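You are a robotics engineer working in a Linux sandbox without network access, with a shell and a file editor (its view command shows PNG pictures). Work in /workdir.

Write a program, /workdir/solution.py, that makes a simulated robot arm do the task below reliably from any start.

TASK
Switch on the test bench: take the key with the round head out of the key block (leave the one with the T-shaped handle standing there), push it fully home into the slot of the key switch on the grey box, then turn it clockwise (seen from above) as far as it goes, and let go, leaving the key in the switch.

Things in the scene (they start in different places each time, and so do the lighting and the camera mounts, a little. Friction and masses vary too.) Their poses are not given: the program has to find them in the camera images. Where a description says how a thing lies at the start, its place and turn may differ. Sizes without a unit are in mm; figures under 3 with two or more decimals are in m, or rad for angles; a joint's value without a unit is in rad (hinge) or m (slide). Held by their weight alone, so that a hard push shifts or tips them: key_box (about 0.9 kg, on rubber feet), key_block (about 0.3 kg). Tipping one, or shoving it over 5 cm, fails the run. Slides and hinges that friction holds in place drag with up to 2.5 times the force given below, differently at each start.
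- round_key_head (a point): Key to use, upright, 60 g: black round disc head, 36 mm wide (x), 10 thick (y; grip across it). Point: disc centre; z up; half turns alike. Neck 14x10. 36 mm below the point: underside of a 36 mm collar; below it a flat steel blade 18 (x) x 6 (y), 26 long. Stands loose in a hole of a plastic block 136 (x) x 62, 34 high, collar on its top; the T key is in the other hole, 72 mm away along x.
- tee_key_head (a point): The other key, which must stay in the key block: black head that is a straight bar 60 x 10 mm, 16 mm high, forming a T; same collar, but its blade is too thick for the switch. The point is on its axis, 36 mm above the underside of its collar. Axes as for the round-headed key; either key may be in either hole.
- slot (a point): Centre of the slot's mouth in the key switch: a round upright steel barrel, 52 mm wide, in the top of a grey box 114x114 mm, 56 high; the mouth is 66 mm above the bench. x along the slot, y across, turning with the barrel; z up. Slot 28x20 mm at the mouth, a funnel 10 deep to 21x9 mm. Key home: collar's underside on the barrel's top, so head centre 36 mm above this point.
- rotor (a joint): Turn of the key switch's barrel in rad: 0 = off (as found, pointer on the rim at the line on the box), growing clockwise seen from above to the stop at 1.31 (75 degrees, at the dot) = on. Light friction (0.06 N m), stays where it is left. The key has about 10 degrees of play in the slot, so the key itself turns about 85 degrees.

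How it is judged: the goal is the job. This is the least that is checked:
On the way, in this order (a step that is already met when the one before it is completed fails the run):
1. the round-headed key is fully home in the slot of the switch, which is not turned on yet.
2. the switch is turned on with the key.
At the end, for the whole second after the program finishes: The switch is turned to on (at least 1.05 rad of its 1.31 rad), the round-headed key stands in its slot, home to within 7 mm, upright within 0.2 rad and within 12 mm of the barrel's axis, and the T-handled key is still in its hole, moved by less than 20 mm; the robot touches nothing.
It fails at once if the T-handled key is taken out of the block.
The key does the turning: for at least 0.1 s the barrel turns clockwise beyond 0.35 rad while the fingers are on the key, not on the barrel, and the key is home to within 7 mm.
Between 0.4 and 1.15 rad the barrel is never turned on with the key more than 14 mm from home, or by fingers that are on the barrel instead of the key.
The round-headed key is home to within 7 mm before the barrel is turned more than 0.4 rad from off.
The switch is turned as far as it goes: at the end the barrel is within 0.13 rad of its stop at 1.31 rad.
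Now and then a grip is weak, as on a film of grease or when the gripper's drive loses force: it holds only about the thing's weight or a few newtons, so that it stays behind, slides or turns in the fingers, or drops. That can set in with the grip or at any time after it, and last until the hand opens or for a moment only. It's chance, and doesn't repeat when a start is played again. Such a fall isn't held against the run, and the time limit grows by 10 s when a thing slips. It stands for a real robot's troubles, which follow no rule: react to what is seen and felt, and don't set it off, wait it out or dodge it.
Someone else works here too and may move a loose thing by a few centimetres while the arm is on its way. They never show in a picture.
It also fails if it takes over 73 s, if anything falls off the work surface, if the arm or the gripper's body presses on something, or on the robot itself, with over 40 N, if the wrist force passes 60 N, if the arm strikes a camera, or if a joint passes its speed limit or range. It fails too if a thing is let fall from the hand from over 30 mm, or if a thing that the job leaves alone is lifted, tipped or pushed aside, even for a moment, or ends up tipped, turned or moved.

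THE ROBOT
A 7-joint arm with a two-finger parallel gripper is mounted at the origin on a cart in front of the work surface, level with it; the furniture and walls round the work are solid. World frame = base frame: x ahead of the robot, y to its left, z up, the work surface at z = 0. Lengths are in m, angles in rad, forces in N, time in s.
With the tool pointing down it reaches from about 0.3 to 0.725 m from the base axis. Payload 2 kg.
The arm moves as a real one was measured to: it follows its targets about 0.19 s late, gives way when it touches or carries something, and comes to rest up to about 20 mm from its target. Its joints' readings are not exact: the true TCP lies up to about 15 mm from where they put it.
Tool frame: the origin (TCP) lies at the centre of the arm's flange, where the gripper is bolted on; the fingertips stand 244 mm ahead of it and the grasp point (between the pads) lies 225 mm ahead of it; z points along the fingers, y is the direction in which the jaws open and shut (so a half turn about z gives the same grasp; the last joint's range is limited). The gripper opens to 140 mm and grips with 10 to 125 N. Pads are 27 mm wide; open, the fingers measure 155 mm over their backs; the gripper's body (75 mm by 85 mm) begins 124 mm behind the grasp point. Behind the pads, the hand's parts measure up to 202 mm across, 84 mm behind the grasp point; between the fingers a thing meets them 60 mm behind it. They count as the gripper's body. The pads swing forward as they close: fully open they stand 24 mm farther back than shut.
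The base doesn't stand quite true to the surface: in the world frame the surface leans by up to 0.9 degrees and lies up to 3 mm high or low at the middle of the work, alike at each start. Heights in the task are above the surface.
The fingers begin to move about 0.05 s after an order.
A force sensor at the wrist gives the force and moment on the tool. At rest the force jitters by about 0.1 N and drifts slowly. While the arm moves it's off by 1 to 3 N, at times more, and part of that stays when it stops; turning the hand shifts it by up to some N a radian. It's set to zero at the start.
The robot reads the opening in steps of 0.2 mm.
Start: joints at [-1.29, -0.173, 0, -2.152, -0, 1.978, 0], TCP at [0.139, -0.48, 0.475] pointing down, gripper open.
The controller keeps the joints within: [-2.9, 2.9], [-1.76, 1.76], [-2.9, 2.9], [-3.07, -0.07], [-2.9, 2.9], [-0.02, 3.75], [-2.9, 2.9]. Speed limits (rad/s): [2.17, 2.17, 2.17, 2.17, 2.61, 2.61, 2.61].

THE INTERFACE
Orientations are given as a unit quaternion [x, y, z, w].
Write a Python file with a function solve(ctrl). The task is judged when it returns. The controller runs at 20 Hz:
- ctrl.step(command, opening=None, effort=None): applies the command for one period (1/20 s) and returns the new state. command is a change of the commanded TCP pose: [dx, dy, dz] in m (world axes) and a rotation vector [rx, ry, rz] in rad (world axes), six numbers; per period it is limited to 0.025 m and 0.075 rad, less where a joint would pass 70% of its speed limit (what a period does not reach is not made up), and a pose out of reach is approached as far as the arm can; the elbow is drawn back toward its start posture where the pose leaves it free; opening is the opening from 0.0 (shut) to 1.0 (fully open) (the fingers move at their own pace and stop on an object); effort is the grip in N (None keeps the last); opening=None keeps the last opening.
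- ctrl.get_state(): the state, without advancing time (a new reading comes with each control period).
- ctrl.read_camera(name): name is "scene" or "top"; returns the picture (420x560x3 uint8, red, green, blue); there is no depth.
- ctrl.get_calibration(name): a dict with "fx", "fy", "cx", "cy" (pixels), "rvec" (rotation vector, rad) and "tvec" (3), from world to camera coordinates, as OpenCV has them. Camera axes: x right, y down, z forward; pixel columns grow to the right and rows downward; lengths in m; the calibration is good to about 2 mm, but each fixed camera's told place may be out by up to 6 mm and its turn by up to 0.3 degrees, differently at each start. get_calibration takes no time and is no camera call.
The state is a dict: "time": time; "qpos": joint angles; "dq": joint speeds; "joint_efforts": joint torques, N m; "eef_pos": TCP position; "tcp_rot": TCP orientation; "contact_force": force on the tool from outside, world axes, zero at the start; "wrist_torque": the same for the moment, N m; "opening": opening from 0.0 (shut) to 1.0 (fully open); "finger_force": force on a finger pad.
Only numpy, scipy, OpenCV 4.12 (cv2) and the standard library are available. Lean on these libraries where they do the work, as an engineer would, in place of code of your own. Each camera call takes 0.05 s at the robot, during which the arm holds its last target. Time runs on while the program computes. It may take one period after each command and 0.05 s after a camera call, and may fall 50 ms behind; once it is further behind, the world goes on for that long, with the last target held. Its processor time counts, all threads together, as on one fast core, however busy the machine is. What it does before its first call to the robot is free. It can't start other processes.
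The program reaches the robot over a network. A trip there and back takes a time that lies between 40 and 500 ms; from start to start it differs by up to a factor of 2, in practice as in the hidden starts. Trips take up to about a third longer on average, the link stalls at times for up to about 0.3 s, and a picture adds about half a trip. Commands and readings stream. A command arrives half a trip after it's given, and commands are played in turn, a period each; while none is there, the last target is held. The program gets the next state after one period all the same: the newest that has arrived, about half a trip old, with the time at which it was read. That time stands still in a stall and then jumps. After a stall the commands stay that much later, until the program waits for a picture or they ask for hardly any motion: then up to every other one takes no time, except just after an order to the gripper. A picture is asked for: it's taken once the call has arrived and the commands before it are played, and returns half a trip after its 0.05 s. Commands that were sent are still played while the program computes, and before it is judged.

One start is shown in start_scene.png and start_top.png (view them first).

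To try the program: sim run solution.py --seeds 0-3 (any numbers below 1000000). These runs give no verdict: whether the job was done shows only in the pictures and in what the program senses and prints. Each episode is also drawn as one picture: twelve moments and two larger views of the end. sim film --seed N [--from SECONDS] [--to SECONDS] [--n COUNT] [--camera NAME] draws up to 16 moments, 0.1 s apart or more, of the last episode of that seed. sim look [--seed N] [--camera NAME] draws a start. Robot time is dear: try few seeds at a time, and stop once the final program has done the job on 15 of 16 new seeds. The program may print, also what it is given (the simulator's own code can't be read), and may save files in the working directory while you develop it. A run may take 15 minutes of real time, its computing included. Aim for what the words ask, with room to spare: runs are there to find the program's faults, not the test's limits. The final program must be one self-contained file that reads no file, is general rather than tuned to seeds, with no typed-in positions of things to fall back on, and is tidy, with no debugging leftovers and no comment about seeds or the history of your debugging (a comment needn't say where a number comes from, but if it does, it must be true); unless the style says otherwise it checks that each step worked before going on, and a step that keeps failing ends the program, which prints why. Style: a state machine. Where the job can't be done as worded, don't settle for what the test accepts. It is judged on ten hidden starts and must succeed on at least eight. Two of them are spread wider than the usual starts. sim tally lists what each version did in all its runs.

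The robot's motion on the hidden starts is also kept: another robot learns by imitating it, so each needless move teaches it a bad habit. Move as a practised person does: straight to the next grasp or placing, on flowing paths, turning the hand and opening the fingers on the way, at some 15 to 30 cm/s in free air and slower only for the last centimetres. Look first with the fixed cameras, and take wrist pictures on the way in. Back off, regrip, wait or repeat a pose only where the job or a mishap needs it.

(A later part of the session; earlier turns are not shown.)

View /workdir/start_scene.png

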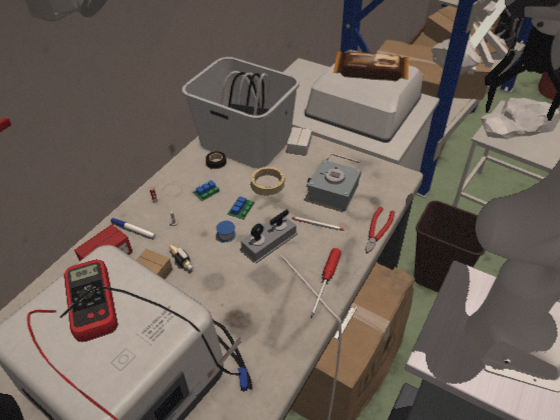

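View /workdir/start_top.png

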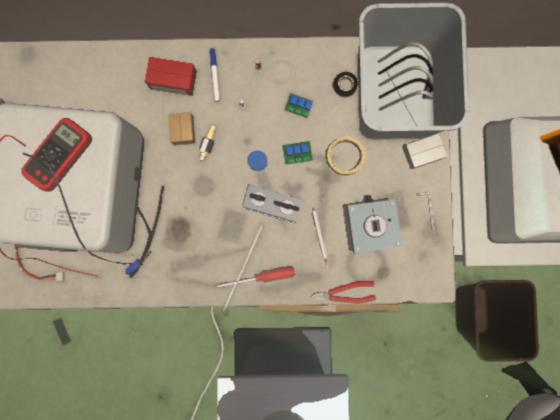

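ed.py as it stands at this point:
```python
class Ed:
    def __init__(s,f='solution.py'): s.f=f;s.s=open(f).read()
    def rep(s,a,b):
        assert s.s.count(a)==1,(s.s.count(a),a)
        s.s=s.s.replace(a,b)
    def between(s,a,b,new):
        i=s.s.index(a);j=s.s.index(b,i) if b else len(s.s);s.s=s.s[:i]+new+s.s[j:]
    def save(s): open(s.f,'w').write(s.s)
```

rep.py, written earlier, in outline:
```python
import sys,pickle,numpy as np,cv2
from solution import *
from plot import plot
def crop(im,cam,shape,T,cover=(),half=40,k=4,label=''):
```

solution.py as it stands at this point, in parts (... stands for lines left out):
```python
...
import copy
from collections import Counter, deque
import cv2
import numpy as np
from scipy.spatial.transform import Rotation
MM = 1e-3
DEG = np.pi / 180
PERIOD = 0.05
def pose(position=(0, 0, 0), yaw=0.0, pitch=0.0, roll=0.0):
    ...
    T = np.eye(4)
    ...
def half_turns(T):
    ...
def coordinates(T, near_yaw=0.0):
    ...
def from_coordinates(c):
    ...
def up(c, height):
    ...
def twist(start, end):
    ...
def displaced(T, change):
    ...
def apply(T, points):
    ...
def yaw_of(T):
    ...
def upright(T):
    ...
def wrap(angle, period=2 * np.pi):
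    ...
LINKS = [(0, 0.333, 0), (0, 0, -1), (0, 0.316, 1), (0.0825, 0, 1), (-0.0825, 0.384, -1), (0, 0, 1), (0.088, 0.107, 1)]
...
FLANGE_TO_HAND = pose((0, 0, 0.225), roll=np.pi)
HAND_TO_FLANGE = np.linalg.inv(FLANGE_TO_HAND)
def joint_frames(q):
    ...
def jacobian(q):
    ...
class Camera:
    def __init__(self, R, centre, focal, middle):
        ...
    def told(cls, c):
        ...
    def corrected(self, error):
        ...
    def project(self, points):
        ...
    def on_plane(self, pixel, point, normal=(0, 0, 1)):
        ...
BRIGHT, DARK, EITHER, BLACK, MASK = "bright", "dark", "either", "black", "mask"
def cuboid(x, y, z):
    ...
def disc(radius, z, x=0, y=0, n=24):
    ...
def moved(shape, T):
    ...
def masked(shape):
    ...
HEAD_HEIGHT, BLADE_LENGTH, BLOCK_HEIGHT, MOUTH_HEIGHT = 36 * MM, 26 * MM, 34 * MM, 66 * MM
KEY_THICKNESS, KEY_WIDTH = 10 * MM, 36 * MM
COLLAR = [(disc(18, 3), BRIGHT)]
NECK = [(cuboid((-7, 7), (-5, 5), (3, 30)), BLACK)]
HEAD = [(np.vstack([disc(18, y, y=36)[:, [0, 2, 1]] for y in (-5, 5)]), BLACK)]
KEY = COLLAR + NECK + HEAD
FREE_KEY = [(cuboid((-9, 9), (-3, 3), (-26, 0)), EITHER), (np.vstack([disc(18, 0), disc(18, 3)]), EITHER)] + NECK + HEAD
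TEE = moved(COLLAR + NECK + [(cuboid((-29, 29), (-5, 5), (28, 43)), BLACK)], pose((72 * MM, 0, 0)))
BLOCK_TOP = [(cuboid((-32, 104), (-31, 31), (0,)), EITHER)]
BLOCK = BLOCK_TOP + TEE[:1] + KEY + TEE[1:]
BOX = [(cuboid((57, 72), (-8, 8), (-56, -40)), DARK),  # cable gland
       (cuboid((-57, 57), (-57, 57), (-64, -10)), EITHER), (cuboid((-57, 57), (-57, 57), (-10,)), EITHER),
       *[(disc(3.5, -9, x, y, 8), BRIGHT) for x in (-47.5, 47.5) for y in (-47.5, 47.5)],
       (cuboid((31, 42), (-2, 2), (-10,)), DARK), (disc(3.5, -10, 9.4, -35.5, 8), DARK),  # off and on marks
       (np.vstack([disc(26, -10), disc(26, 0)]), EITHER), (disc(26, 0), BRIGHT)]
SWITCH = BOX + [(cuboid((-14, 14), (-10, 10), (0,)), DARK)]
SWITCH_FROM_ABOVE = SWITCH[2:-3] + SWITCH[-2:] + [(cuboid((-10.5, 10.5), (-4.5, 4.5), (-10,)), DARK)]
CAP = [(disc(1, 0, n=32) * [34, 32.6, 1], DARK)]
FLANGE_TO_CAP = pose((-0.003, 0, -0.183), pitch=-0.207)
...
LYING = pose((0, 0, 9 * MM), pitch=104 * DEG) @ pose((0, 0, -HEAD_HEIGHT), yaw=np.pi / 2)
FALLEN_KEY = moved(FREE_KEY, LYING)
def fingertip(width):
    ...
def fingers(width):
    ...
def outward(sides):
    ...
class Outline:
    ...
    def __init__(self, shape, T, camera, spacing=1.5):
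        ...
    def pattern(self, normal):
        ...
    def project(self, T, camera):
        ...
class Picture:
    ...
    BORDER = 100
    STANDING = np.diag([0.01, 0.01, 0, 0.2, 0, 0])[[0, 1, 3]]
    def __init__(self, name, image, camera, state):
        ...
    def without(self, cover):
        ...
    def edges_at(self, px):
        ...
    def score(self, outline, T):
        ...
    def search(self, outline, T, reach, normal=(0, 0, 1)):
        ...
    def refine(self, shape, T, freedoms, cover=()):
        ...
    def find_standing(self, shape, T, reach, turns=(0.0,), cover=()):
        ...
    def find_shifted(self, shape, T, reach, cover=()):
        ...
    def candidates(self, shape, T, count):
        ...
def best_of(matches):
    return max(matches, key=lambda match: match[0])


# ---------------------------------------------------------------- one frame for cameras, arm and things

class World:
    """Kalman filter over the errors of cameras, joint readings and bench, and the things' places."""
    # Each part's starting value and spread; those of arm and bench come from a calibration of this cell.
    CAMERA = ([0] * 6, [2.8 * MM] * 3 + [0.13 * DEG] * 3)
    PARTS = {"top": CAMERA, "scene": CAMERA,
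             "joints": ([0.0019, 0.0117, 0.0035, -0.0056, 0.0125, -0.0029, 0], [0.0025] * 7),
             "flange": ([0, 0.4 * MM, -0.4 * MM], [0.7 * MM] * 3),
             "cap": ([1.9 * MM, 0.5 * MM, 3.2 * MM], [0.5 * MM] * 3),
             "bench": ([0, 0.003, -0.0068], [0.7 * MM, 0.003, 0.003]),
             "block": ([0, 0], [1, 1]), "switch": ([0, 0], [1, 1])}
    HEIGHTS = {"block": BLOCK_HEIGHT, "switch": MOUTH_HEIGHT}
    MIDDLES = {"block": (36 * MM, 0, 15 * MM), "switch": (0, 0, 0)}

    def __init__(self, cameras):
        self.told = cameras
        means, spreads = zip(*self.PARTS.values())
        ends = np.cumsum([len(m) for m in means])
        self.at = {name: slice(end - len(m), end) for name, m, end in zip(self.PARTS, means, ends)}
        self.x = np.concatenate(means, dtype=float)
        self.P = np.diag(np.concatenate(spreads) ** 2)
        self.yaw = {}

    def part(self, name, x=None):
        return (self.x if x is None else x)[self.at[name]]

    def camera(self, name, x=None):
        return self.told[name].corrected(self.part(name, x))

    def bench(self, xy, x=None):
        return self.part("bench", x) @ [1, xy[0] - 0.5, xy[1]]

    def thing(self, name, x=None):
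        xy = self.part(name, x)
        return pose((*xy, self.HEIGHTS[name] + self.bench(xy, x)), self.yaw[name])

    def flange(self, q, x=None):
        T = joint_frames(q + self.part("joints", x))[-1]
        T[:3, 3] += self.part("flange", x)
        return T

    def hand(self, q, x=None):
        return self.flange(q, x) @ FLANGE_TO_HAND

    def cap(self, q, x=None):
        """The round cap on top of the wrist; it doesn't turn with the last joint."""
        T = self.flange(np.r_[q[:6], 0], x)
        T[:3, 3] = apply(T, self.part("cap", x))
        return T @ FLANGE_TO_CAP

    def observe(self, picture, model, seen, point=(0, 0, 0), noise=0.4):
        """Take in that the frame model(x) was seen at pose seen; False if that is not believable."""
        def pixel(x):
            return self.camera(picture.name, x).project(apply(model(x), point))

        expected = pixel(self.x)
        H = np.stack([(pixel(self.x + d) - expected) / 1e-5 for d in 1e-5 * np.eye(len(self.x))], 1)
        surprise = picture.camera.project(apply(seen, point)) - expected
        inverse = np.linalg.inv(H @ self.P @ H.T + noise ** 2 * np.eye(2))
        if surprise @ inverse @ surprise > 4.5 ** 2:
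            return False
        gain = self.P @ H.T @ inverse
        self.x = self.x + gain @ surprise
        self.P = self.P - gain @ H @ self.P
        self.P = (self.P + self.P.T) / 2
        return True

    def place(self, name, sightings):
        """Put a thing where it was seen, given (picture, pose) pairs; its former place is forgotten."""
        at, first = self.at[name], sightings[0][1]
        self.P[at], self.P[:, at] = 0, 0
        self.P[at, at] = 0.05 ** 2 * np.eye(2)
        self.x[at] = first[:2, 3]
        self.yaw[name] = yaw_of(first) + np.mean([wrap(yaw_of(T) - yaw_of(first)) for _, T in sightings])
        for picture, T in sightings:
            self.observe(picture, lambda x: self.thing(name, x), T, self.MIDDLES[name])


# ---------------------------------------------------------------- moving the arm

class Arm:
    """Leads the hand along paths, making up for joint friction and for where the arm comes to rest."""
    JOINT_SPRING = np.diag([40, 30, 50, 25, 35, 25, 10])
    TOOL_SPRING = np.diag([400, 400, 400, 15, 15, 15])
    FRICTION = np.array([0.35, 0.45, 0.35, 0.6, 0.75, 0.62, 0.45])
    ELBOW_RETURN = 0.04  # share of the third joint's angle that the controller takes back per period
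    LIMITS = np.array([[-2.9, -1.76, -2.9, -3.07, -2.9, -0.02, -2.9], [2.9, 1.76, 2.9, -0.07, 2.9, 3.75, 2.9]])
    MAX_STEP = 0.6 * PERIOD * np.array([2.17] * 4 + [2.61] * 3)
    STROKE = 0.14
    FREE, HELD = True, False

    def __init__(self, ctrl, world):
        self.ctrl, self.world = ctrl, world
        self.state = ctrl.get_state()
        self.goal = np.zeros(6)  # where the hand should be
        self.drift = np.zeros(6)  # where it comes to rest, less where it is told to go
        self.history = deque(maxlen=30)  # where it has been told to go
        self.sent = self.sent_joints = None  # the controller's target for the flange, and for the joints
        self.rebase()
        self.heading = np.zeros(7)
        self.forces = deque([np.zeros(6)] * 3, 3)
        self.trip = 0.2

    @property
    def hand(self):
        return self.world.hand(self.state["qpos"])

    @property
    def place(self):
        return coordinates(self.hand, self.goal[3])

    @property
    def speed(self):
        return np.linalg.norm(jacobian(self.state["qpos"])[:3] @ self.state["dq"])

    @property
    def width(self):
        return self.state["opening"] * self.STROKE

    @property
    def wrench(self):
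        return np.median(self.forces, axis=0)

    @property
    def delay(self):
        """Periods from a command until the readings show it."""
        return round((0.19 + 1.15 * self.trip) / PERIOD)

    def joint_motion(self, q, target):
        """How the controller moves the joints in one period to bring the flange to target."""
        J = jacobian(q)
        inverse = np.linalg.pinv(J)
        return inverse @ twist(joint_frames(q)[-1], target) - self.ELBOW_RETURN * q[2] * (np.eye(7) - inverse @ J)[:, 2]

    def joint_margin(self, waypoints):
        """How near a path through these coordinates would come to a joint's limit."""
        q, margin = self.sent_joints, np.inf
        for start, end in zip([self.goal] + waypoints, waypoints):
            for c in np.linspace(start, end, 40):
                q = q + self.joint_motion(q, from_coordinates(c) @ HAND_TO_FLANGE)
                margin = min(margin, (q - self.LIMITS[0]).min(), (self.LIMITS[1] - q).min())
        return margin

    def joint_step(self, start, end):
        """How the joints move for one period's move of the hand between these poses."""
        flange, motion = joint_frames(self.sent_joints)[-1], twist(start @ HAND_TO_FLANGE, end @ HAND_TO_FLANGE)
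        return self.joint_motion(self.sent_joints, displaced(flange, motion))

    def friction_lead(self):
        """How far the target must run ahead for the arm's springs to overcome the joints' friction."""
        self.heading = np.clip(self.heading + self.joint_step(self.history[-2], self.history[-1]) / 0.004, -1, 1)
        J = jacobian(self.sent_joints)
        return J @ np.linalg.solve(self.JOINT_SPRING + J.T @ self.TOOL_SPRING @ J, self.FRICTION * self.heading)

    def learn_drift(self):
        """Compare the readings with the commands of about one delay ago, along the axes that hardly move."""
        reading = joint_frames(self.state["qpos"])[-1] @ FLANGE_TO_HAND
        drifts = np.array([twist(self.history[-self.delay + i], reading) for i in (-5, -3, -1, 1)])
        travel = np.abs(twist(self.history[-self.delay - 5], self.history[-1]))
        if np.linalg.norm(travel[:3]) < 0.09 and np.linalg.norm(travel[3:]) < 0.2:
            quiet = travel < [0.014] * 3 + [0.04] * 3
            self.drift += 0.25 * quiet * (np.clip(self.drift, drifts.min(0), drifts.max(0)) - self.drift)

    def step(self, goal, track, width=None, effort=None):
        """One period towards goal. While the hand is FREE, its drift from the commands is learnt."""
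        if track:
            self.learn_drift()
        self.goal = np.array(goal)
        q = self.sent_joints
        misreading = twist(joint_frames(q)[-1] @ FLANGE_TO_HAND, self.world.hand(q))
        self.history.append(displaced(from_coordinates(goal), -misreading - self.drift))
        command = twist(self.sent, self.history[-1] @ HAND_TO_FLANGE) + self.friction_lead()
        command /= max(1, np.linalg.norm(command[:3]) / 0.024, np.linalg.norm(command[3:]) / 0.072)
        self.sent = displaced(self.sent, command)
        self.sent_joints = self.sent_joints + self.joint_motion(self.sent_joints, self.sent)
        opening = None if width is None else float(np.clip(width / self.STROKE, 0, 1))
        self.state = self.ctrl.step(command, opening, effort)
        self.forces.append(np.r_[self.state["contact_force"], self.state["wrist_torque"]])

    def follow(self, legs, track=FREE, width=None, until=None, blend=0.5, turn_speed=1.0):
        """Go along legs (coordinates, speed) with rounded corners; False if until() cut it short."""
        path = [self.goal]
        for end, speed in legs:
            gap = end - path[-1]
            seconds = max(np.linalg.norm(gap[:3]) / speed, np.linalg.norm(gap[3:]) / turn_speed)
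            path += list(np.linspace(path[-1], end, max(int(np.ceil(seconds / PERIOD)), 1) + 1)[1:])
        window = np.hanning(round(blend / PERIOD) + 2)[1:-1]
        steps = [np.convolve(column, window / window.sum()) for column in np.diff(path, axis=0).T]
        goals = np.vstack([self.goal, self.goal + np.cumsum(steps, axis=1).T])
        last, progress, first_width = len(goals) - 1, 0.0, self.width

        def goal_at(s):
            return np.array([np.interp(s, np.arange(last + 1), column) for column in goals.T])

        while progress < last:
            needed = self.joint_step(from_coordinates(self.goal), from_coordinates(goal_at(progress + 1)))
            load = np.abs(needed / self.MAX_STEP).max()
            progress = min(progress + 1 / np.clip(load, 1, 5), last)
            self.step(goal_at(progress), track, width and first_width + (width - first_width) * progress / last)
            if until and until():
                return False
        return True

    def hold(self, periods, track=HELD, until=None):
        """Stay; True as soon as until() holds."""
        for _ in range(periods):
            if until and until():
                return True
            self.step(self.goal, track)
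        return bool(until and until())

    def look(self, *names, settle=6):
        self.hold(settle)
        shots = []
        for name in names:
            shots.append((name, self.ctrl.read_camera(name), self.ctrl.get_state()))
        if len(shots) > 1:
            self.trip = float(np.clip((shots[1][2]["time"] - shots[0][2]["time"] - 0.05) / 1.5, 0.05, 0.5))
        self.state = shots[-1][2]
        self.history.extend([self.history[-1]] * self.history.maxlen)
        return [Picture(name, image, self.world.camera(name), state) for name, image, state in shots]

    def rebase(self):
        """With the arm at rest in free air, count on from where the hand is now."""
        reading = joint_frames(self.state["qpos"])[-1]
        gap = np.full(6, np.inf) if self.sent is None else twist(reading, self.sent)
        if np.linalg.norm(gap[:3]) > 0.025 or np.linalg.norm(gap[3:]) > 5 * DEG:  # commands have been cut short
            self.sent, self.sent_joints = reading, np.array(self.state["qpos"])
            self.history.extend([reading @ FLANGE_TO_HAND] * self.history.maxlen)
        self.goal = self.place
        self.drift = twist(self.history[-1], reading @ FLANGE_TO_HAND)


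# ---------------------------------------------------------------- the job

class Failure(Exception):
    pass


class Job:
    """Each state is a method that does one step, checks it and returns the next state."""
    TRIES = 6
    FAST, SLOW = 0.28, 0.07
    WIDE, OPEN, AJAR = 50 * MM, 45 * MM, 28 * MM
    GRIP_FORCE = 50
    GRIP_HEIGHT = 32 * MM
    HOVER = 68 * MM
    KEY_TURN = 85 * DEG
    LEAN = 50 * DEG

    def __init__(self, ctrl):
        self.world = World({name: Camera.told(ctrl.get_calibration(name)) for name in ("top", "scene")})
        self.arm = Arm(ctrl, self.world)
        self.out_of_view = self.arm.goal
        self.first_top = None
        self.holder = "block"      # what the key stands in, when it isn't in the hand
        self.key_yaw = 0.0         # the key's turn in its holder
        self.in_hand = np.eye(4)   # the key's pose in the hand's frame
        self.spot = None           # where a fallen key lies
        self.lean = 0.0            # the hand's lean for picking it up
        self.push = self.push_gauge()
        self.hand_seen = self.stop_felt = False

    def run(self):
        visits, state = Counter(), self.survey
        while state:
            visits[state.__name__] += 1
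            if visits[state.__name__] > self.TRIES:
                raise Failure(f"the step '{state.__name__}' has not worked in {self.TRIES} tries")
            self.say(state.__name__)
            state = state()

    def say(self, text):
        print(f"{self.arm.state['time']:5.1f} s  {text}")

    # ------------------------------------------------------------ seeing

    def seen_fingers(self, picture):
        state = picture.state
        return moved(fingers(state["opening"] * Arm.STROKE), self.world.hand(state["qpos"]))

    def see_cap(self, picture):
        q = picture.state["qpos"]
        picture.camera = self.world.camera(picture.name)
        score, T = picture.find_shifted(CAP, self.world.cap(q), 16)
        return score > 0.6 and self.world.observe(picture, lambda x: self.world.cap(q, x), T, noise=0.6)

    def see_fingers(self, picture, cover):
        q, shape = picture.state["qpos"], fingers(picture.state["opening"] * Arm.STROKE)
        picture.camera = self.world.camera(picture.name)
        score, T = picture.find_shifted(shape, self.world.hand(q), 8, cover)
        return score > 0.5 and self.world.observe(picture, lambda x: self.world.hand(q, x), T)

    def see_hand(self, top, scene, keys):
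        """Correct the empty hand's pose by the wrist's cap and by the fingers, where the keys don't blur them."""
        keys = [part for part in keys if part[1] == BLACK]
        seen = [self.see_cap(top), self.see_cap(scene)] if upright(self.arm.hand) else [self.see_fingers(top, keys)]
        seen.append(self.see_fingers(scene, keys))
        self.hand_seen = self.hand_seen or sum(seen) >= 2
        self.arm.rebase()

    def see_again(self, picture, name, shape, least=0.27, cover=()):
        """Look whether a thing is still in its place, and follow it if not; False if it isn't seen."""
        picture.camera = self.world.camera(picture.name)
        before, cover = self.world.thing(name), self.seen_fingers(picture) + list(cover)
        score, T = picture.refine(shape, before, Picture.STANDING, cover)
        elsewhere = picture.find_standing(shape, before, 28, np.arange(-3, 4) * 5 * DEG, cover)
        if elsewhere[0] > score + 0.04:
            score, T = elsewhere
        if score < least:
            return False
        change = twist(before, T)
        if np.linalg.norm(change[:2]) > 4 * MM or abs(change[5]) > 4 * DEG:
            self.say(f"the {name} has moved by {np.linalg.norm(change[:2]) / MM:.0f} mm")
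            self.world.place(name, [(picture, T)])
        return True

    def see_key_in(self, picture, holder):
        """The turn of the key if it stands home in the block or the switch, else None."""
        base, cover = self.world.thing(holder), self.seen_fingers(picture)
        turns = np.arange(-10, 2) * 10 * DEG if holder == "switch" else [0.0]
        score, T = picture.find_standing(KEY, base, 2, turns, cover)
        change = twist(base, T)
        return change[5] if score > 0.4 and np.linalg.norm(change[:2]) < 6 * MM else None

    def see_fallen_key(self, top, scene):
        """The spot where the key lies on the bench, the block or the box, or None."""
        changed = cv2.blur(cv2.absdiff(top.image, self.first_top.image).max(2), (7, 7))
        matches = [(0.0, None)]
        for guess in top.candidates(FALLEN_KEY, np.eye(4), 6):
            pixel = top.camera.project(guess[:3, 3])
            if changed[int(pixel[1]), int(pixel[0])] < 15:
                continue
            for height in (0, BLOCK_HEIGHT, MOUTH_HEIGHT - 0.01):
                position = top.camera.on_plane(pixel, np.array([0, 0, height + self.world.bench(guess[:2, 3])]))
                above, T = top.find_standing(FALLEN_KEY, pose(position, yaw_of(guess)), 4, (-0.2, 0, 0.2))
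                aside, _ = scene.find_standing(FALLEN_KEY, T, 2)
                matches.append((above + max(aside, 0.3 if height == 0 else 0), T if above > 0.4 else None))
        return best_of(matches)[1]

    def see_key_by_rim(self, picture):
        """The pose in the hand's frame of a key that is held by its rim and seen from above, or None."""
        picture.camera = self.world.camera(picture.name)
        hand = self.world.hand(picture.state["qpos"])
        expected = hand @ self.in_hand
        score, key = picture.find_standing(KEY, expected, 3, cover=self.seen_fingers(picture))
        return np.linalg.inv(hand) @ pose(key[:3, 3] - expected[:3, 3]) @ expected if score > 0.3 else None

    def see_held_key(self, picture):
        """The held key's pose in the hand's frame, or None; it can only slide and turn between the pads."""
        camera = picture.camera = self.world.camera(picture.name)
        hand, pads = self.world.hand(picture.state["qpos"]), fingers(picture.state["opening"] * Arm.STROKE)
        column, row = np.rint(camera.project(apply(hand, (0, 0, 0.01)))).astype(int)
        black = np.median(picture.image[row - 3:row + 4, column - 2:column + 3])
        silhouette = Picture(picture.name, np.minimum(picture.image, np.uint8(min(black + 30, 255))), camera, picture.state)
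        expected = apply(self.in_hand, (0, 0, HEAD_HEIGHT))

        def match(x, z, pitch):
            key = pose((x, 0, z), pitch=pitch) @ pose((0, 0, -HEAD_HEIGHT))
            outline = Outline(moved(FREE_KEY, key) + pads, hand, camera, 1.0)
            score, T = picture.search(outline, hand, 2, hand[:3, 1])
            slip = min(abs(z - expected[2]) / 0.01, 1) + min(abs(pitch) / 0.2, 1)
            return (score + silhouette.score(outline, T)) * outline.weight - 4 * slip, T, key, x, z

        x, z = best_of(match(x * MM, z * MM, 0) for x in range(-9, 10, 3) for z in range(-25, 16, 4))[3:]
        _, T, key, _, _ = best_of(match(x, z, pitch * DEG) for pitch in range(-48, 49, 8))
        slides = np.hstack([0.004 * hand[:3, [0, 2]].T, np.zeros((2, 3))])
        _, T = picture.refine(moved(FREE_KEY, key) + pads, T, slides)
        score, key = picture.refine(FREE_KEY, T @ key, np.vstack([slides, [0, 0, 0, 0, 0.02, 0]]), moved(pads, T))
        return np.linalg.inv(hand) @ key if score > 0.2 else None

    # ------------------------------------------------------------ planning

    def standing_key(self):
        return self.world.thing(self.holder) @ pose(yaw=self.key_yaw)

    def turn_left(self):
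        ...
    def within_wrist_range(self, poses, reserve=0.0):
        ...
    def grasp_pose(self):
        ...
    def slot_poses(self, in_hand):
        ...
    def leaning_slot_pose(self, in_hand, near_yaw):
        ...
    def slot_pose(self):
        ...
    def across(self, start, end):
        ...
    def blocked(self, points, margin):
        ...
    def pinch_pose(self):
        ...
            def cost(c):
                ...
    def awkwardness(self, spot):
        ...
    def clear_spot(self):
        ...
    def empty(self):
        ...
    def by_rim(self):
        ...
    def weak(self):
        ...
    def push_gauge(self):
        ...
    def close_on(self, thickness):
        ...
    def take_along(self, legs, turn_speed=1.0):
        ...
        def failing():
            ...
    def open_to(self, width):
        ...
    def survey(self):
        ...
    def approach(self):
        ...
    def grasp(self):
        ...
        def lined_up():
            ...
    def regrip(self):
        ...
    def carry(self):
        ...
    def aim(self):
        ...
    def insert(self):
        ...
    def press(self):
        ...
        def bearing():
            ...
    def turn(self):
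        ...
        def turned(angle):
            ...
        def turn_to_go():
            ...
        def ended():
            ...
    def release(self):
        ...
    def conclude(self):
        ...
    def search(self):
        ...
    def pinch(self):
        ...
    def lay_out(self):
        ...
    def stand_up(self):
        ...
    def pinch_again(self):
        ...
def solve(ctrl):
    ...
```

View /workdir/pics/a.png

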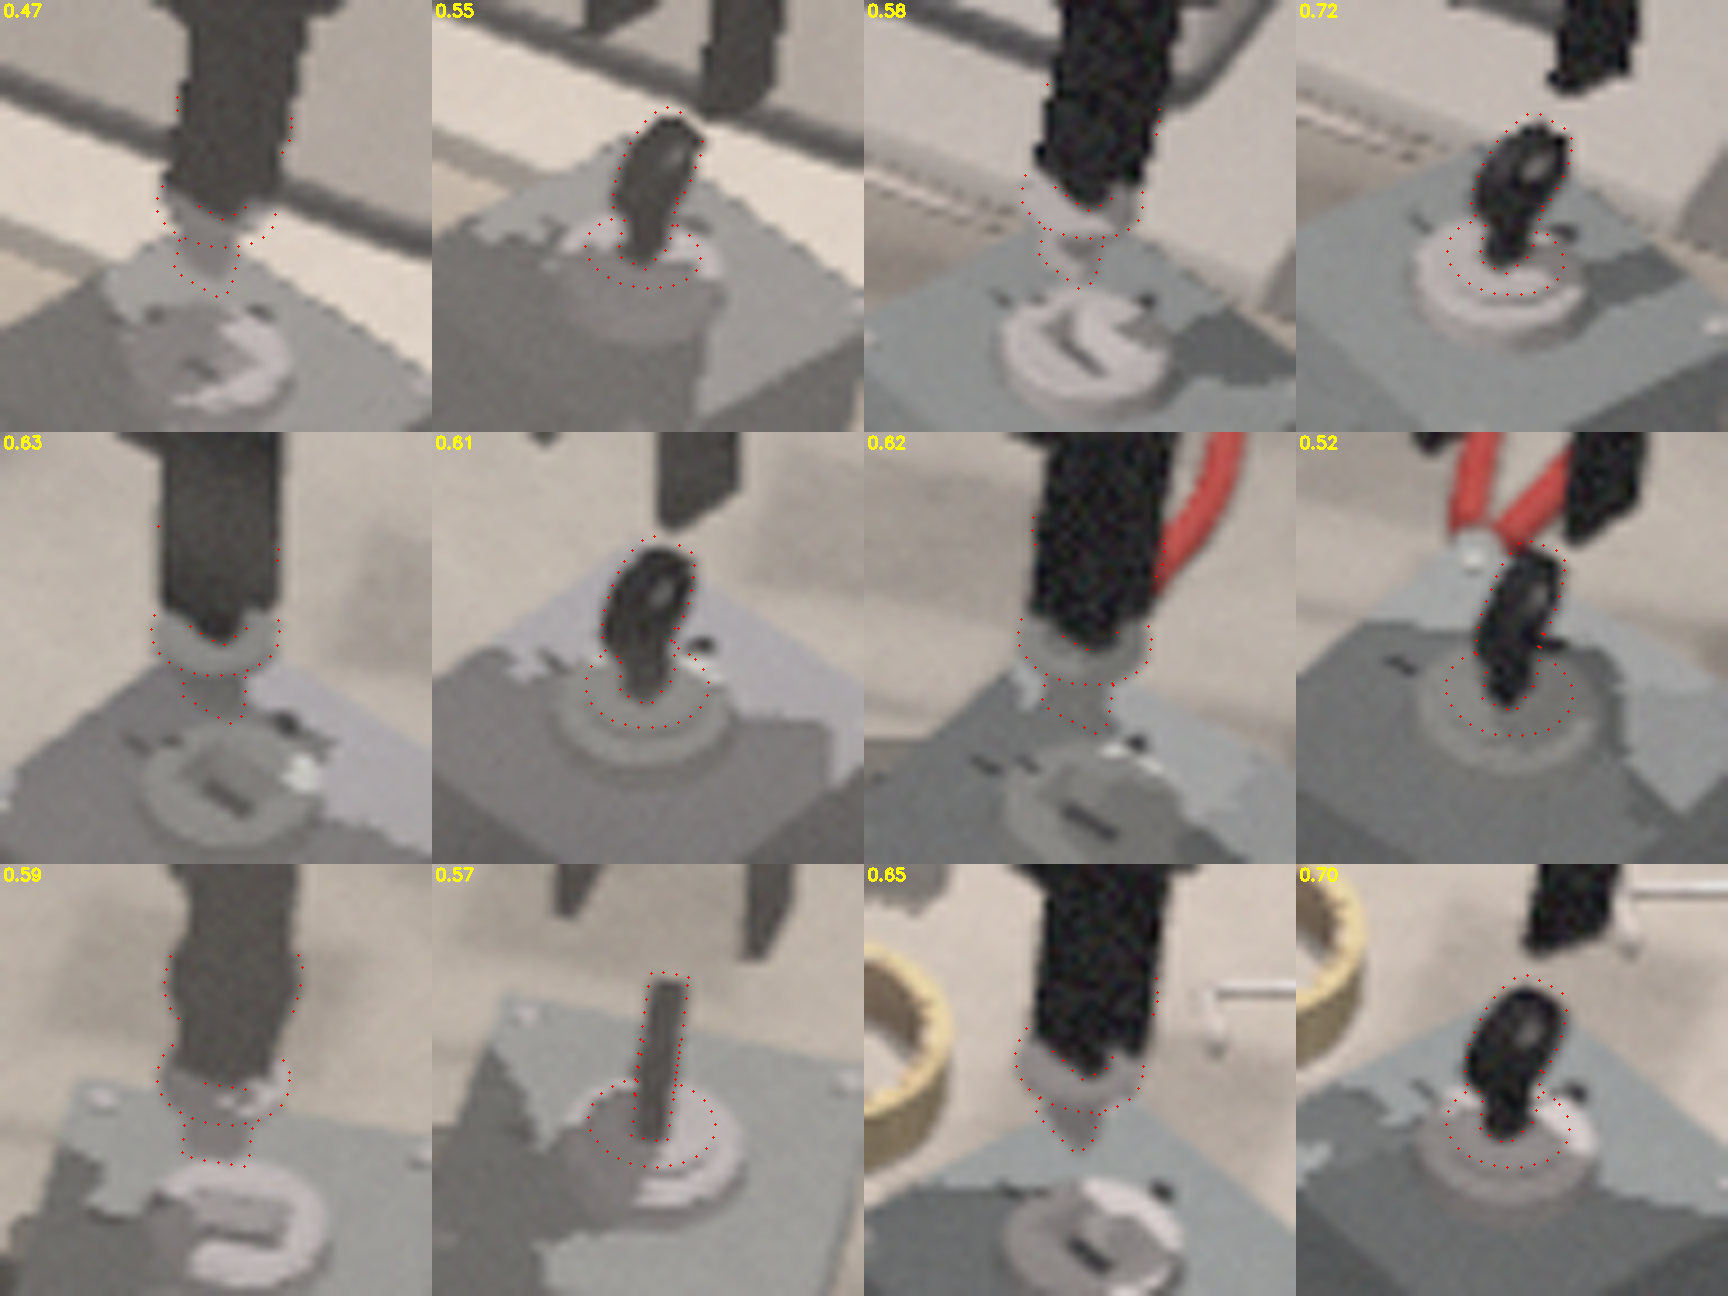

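```bash
cd /workdir; python3 - <<'E'
from ed import Ed
e=Ed()
e.between("        expected = apply(self.in_hand, (0, 0, HEAD_HEIGHT))","    # ------------------------------------------------------------ planning",'''        x0, _, z0 = apply(self.in_hand, (0, 0, HEAD_HEIGHT))

        def match(x, z, pitch):
            """(evidence less a charge for having slipped, the hand's pose, the key's pose in it, x, z)"""
            key = pose((x, 0, z), pitch=pitch) @ pose((0, 0, -HEAD_HEIGHT))
            outline = Outline(moved(FREE_KEY, key) + pads, hand, camera, 1.0)
            score, T = picture.search(outline, hand, 2, hand[:3, 1])
            charge = 8 * min(np.hypot(x - x0, z - z0) / 0.008, 1) + 12 * (pitch != 0)
            return (score + silhouette.score(outline, T)) * outline.weight - charge, T, key, x, z

        shifts = [(x0, z0)] + [(x * MM, z * MM) for x in range(-8, 9, 4) for z in range(-24, 17, 4)]
        x, z = best_of(match(x, z, 0) for x, z in shifts)[3:]
        _, T, key, _, _ = best_of(match(x, z, pitch * DEG) for pitch in (0, -14, 14, -24, 24, -34, 34, -44, 44))
        slides = np.hstack([0.004 * hand[:3, [0, 2]].T, np.zeros((2, 3))])
        _, T = picture.refine(moved(FREE_KEY, key) + pads, T, slides)
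        score, key = picture.refine(FREE_KEY, T @ key, slides, moved(pads, T))
        return np.linalg.inv(hand) @ key if score > 0.2 else None

''')
e.rep("picture.find_standing(KEY, base, 2, turns, cover)","picture.find_standing(NECK + HEAD, base, 2, turns, cover)")
e.rep("score > 0.4 and np.linalg.norm(change[:2]) < 6 * MM","score > 0.45 and np.linalg.norm(change[:2]) < 6 * MM")
e.save()
E
cat > t16.py <<'E'
from rep import *
import glob,solution
np.set_printoptions(precision=1,suppress=True,linewidth=150,sign=' ')
class Fake:
    def __init__(s,d): s.d=d
    def get_calibration(s,n): return s.d['cal'][n]
    def get_state(s): return s.d['pics'][0]['state']
r0=Picture.refine;last=[0]
def ref(*a,**k): r=r0(*a,**k);last[0]=r[0];return r
Picture.refine=ref
for fn in sys.argv[1:] or sorted(glob.glob('data/r_*'))[1:]:
    d=pickle.load(open(fn,'rb'));j=Job(Fake(d));W=j.world;j.say=lambda t:print(' [%s]'%t,end='')
    P=lambda i:Picture(d['pics'][i]['name'],d['pics'][i]['image'],W.camera(d['pics'][i]['name']),d['pics'][i]['state'])
    j.arm.look=lambda *a,**k:[P(0),P(1)]
    j.survey();sc=P(3);j.see_hand(P(2),sc,moved(BLOCK,j.standing_key()));print(fn[7:-4],'fin %.2f'%last[0],end='')
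    j.see_again(sc,'switch',SWITCH,least=.5);j.see_again(sc,'block',BLOCK);print(' blk %.2f'%last[0],end='');k=j.see_key_in(sc,'block');print(' key %.2f'%last[0],k is not None,end='')
    j.see_key_in(sc,'switch');print(' none %.2f'%last[0],end='')
    ev=[t for _,t in d['ev']]
    if 'aim' in ev and 'search' not in ev and ev.count('grasp')==1:
        j.see_cap(P(4));sc=P(5);c=[i for i,t in d['ev'] if t=='carry'][0];j.in_hand=pose((0,0,W.thing('block')[2,3]-W.hand(d['log'][c]['qpos'])[2,3]))
        K=j.see_held_key(sc);print(' held %.2f'%last[0],(coordinates(K)-coordinates(j.in_hand))[[0,2,4]]*1e3,end='')
        j.see_again(sc,'switch',SWITCH,cover=moved(FREE_KEY,W.hand(sc.state['qpos'])@K));print(' sw %.2f'%last[0],end='')
        j.see_key_in(sc,'block');print(' none %.2f'%last[0],end='')
        if 'release' in ev:
            sc=P(-1);j.see_again(sc,'switch',BOX);print(' box %.2f'%last[0],end='');t=j.see_key_in(sc,'switch');print(' fin %.2f'%last[0],t and round(t/DEG),end='')
    print()
E
OMP_NUM_THREADS=1 python3 t16.py
```

```text
483042150 fin 0.88 blk 0.72 key 0.86 True none 0.20
605999242 fin 0.90 blk 0.57 key 0.91 True none 0.19
893684450 fin 0.85 blk 0.71 key 0.88 True none 0.44 held 0.61 [ 1.8  1.3  0. ] sw 0.60 none 0.29 box 0.52 fin 0.88 -78
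893835318 fin 0.92 [the switch has moved by 32 mm] blk 0.71 key 0.88 True none 0.27 held 0.63 [ 1.2  0.6  0. ] sw 0.48 none 0.55 box 0.53 fin 0.85 -79
896570923 fin 0.91 blk 0.59 key 0.85 True none 0.52 held 0.57 [ 0.8 -1.4  0. ] sw 0.48 none 0.37 box 0.44 fin 0.85 -79
898202579 fin 0.92 blk 0.73 key 0.89 True none 0.37 held 0.57 [ 1.4  1.9  0. ] sw 0.56 none 0.50 box 0.54 fin 0.89 -81
9132974961 fin 0.89 blk 0.61 key 0.87 True none 0.37 held 0.68 [ 5.2 -3.   0. ] sw 0.43 none 0.32
9305518737 fin 0.89 blk 0.74 key 0.88 True none 0.03 held 0.64 [ 2.  -1.8  0. ] [the switch has moved by 18 mm] sw 0.65 none 0.43
9314842504 fin 0.88 blk 0.62 key 0.87 True none 0.36 held 0.66 [ 5.9 -2.7  0. ] sw 0.43 none 0.39
9320915823 fin 0.87 blk 0.61 key 0.84 True none 0.06 held 0.61 [ 2.4  2.4  0. ] [the switch has moved by 26 mm] sw 0.36 none 0.30
9331325312 fin 0.79 blk 0.74 key 0.76 True none -0.01
935887722 fin 0.91 blk 0.63 key 0.86 True none 0.16 held 0.59 [ 1.5 -0.8  0. ] sw 0.58 none 0.32 box 0.50 fin 0.87 -87
937727029 fin 0.90 blk 0.72 key 0.90 True none 0.22 held 0.62 [ 3.  -3.7  0. ] sw 0.64 none 0.47 box 0.60 fin 0.90 -75
9663818274 fin 0.89 blk 0.64 key 0.86 True none 0.35
9674937122 fin 0.89 blk 0.74 key 0.88 True none 0.09 held 0.62 [ 1.9 -1.8  0. ] [the switch has moved by 18 mm] sw 0.65 none 0.44 box 0.57 fin 0.87 -75
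9675997740 fin 0.89 blk 0.73 key 0.87 True none 0.46 held 0.56 [ 5.2 -0.1  0. ] sw 0.56 none 0.42 box 0.54 fin 0.86 -78
9679820173 fin 0.88 blk 0.61 key 0.84 True none 0.11 held 0.67 [ 1.7  2.5  0. ] [the switch has moved by 26 mm] sw 0.37 none 0.31 box 0.45 fin 0.84 -82
9718782234 fin 0.93 blk 0.71 key 0.88 True none 0.04 held 0.56 [ 2.3 -0.9  0. ] sw 0.66 none 0.46 box 0.61 fin 0.89 -77
9944719028 fin 0.91 blk 0.58 key 0.91 True none 0.19
9945172844 fin 0.87 blk 0.68 key 0.86 True none 0.18
9945732628 fin 0.88 blk 0.71 key 0.89 True none 0.21
9946009993 fin 0.89 blk 0.64 key 0.80 True none 0.02
```

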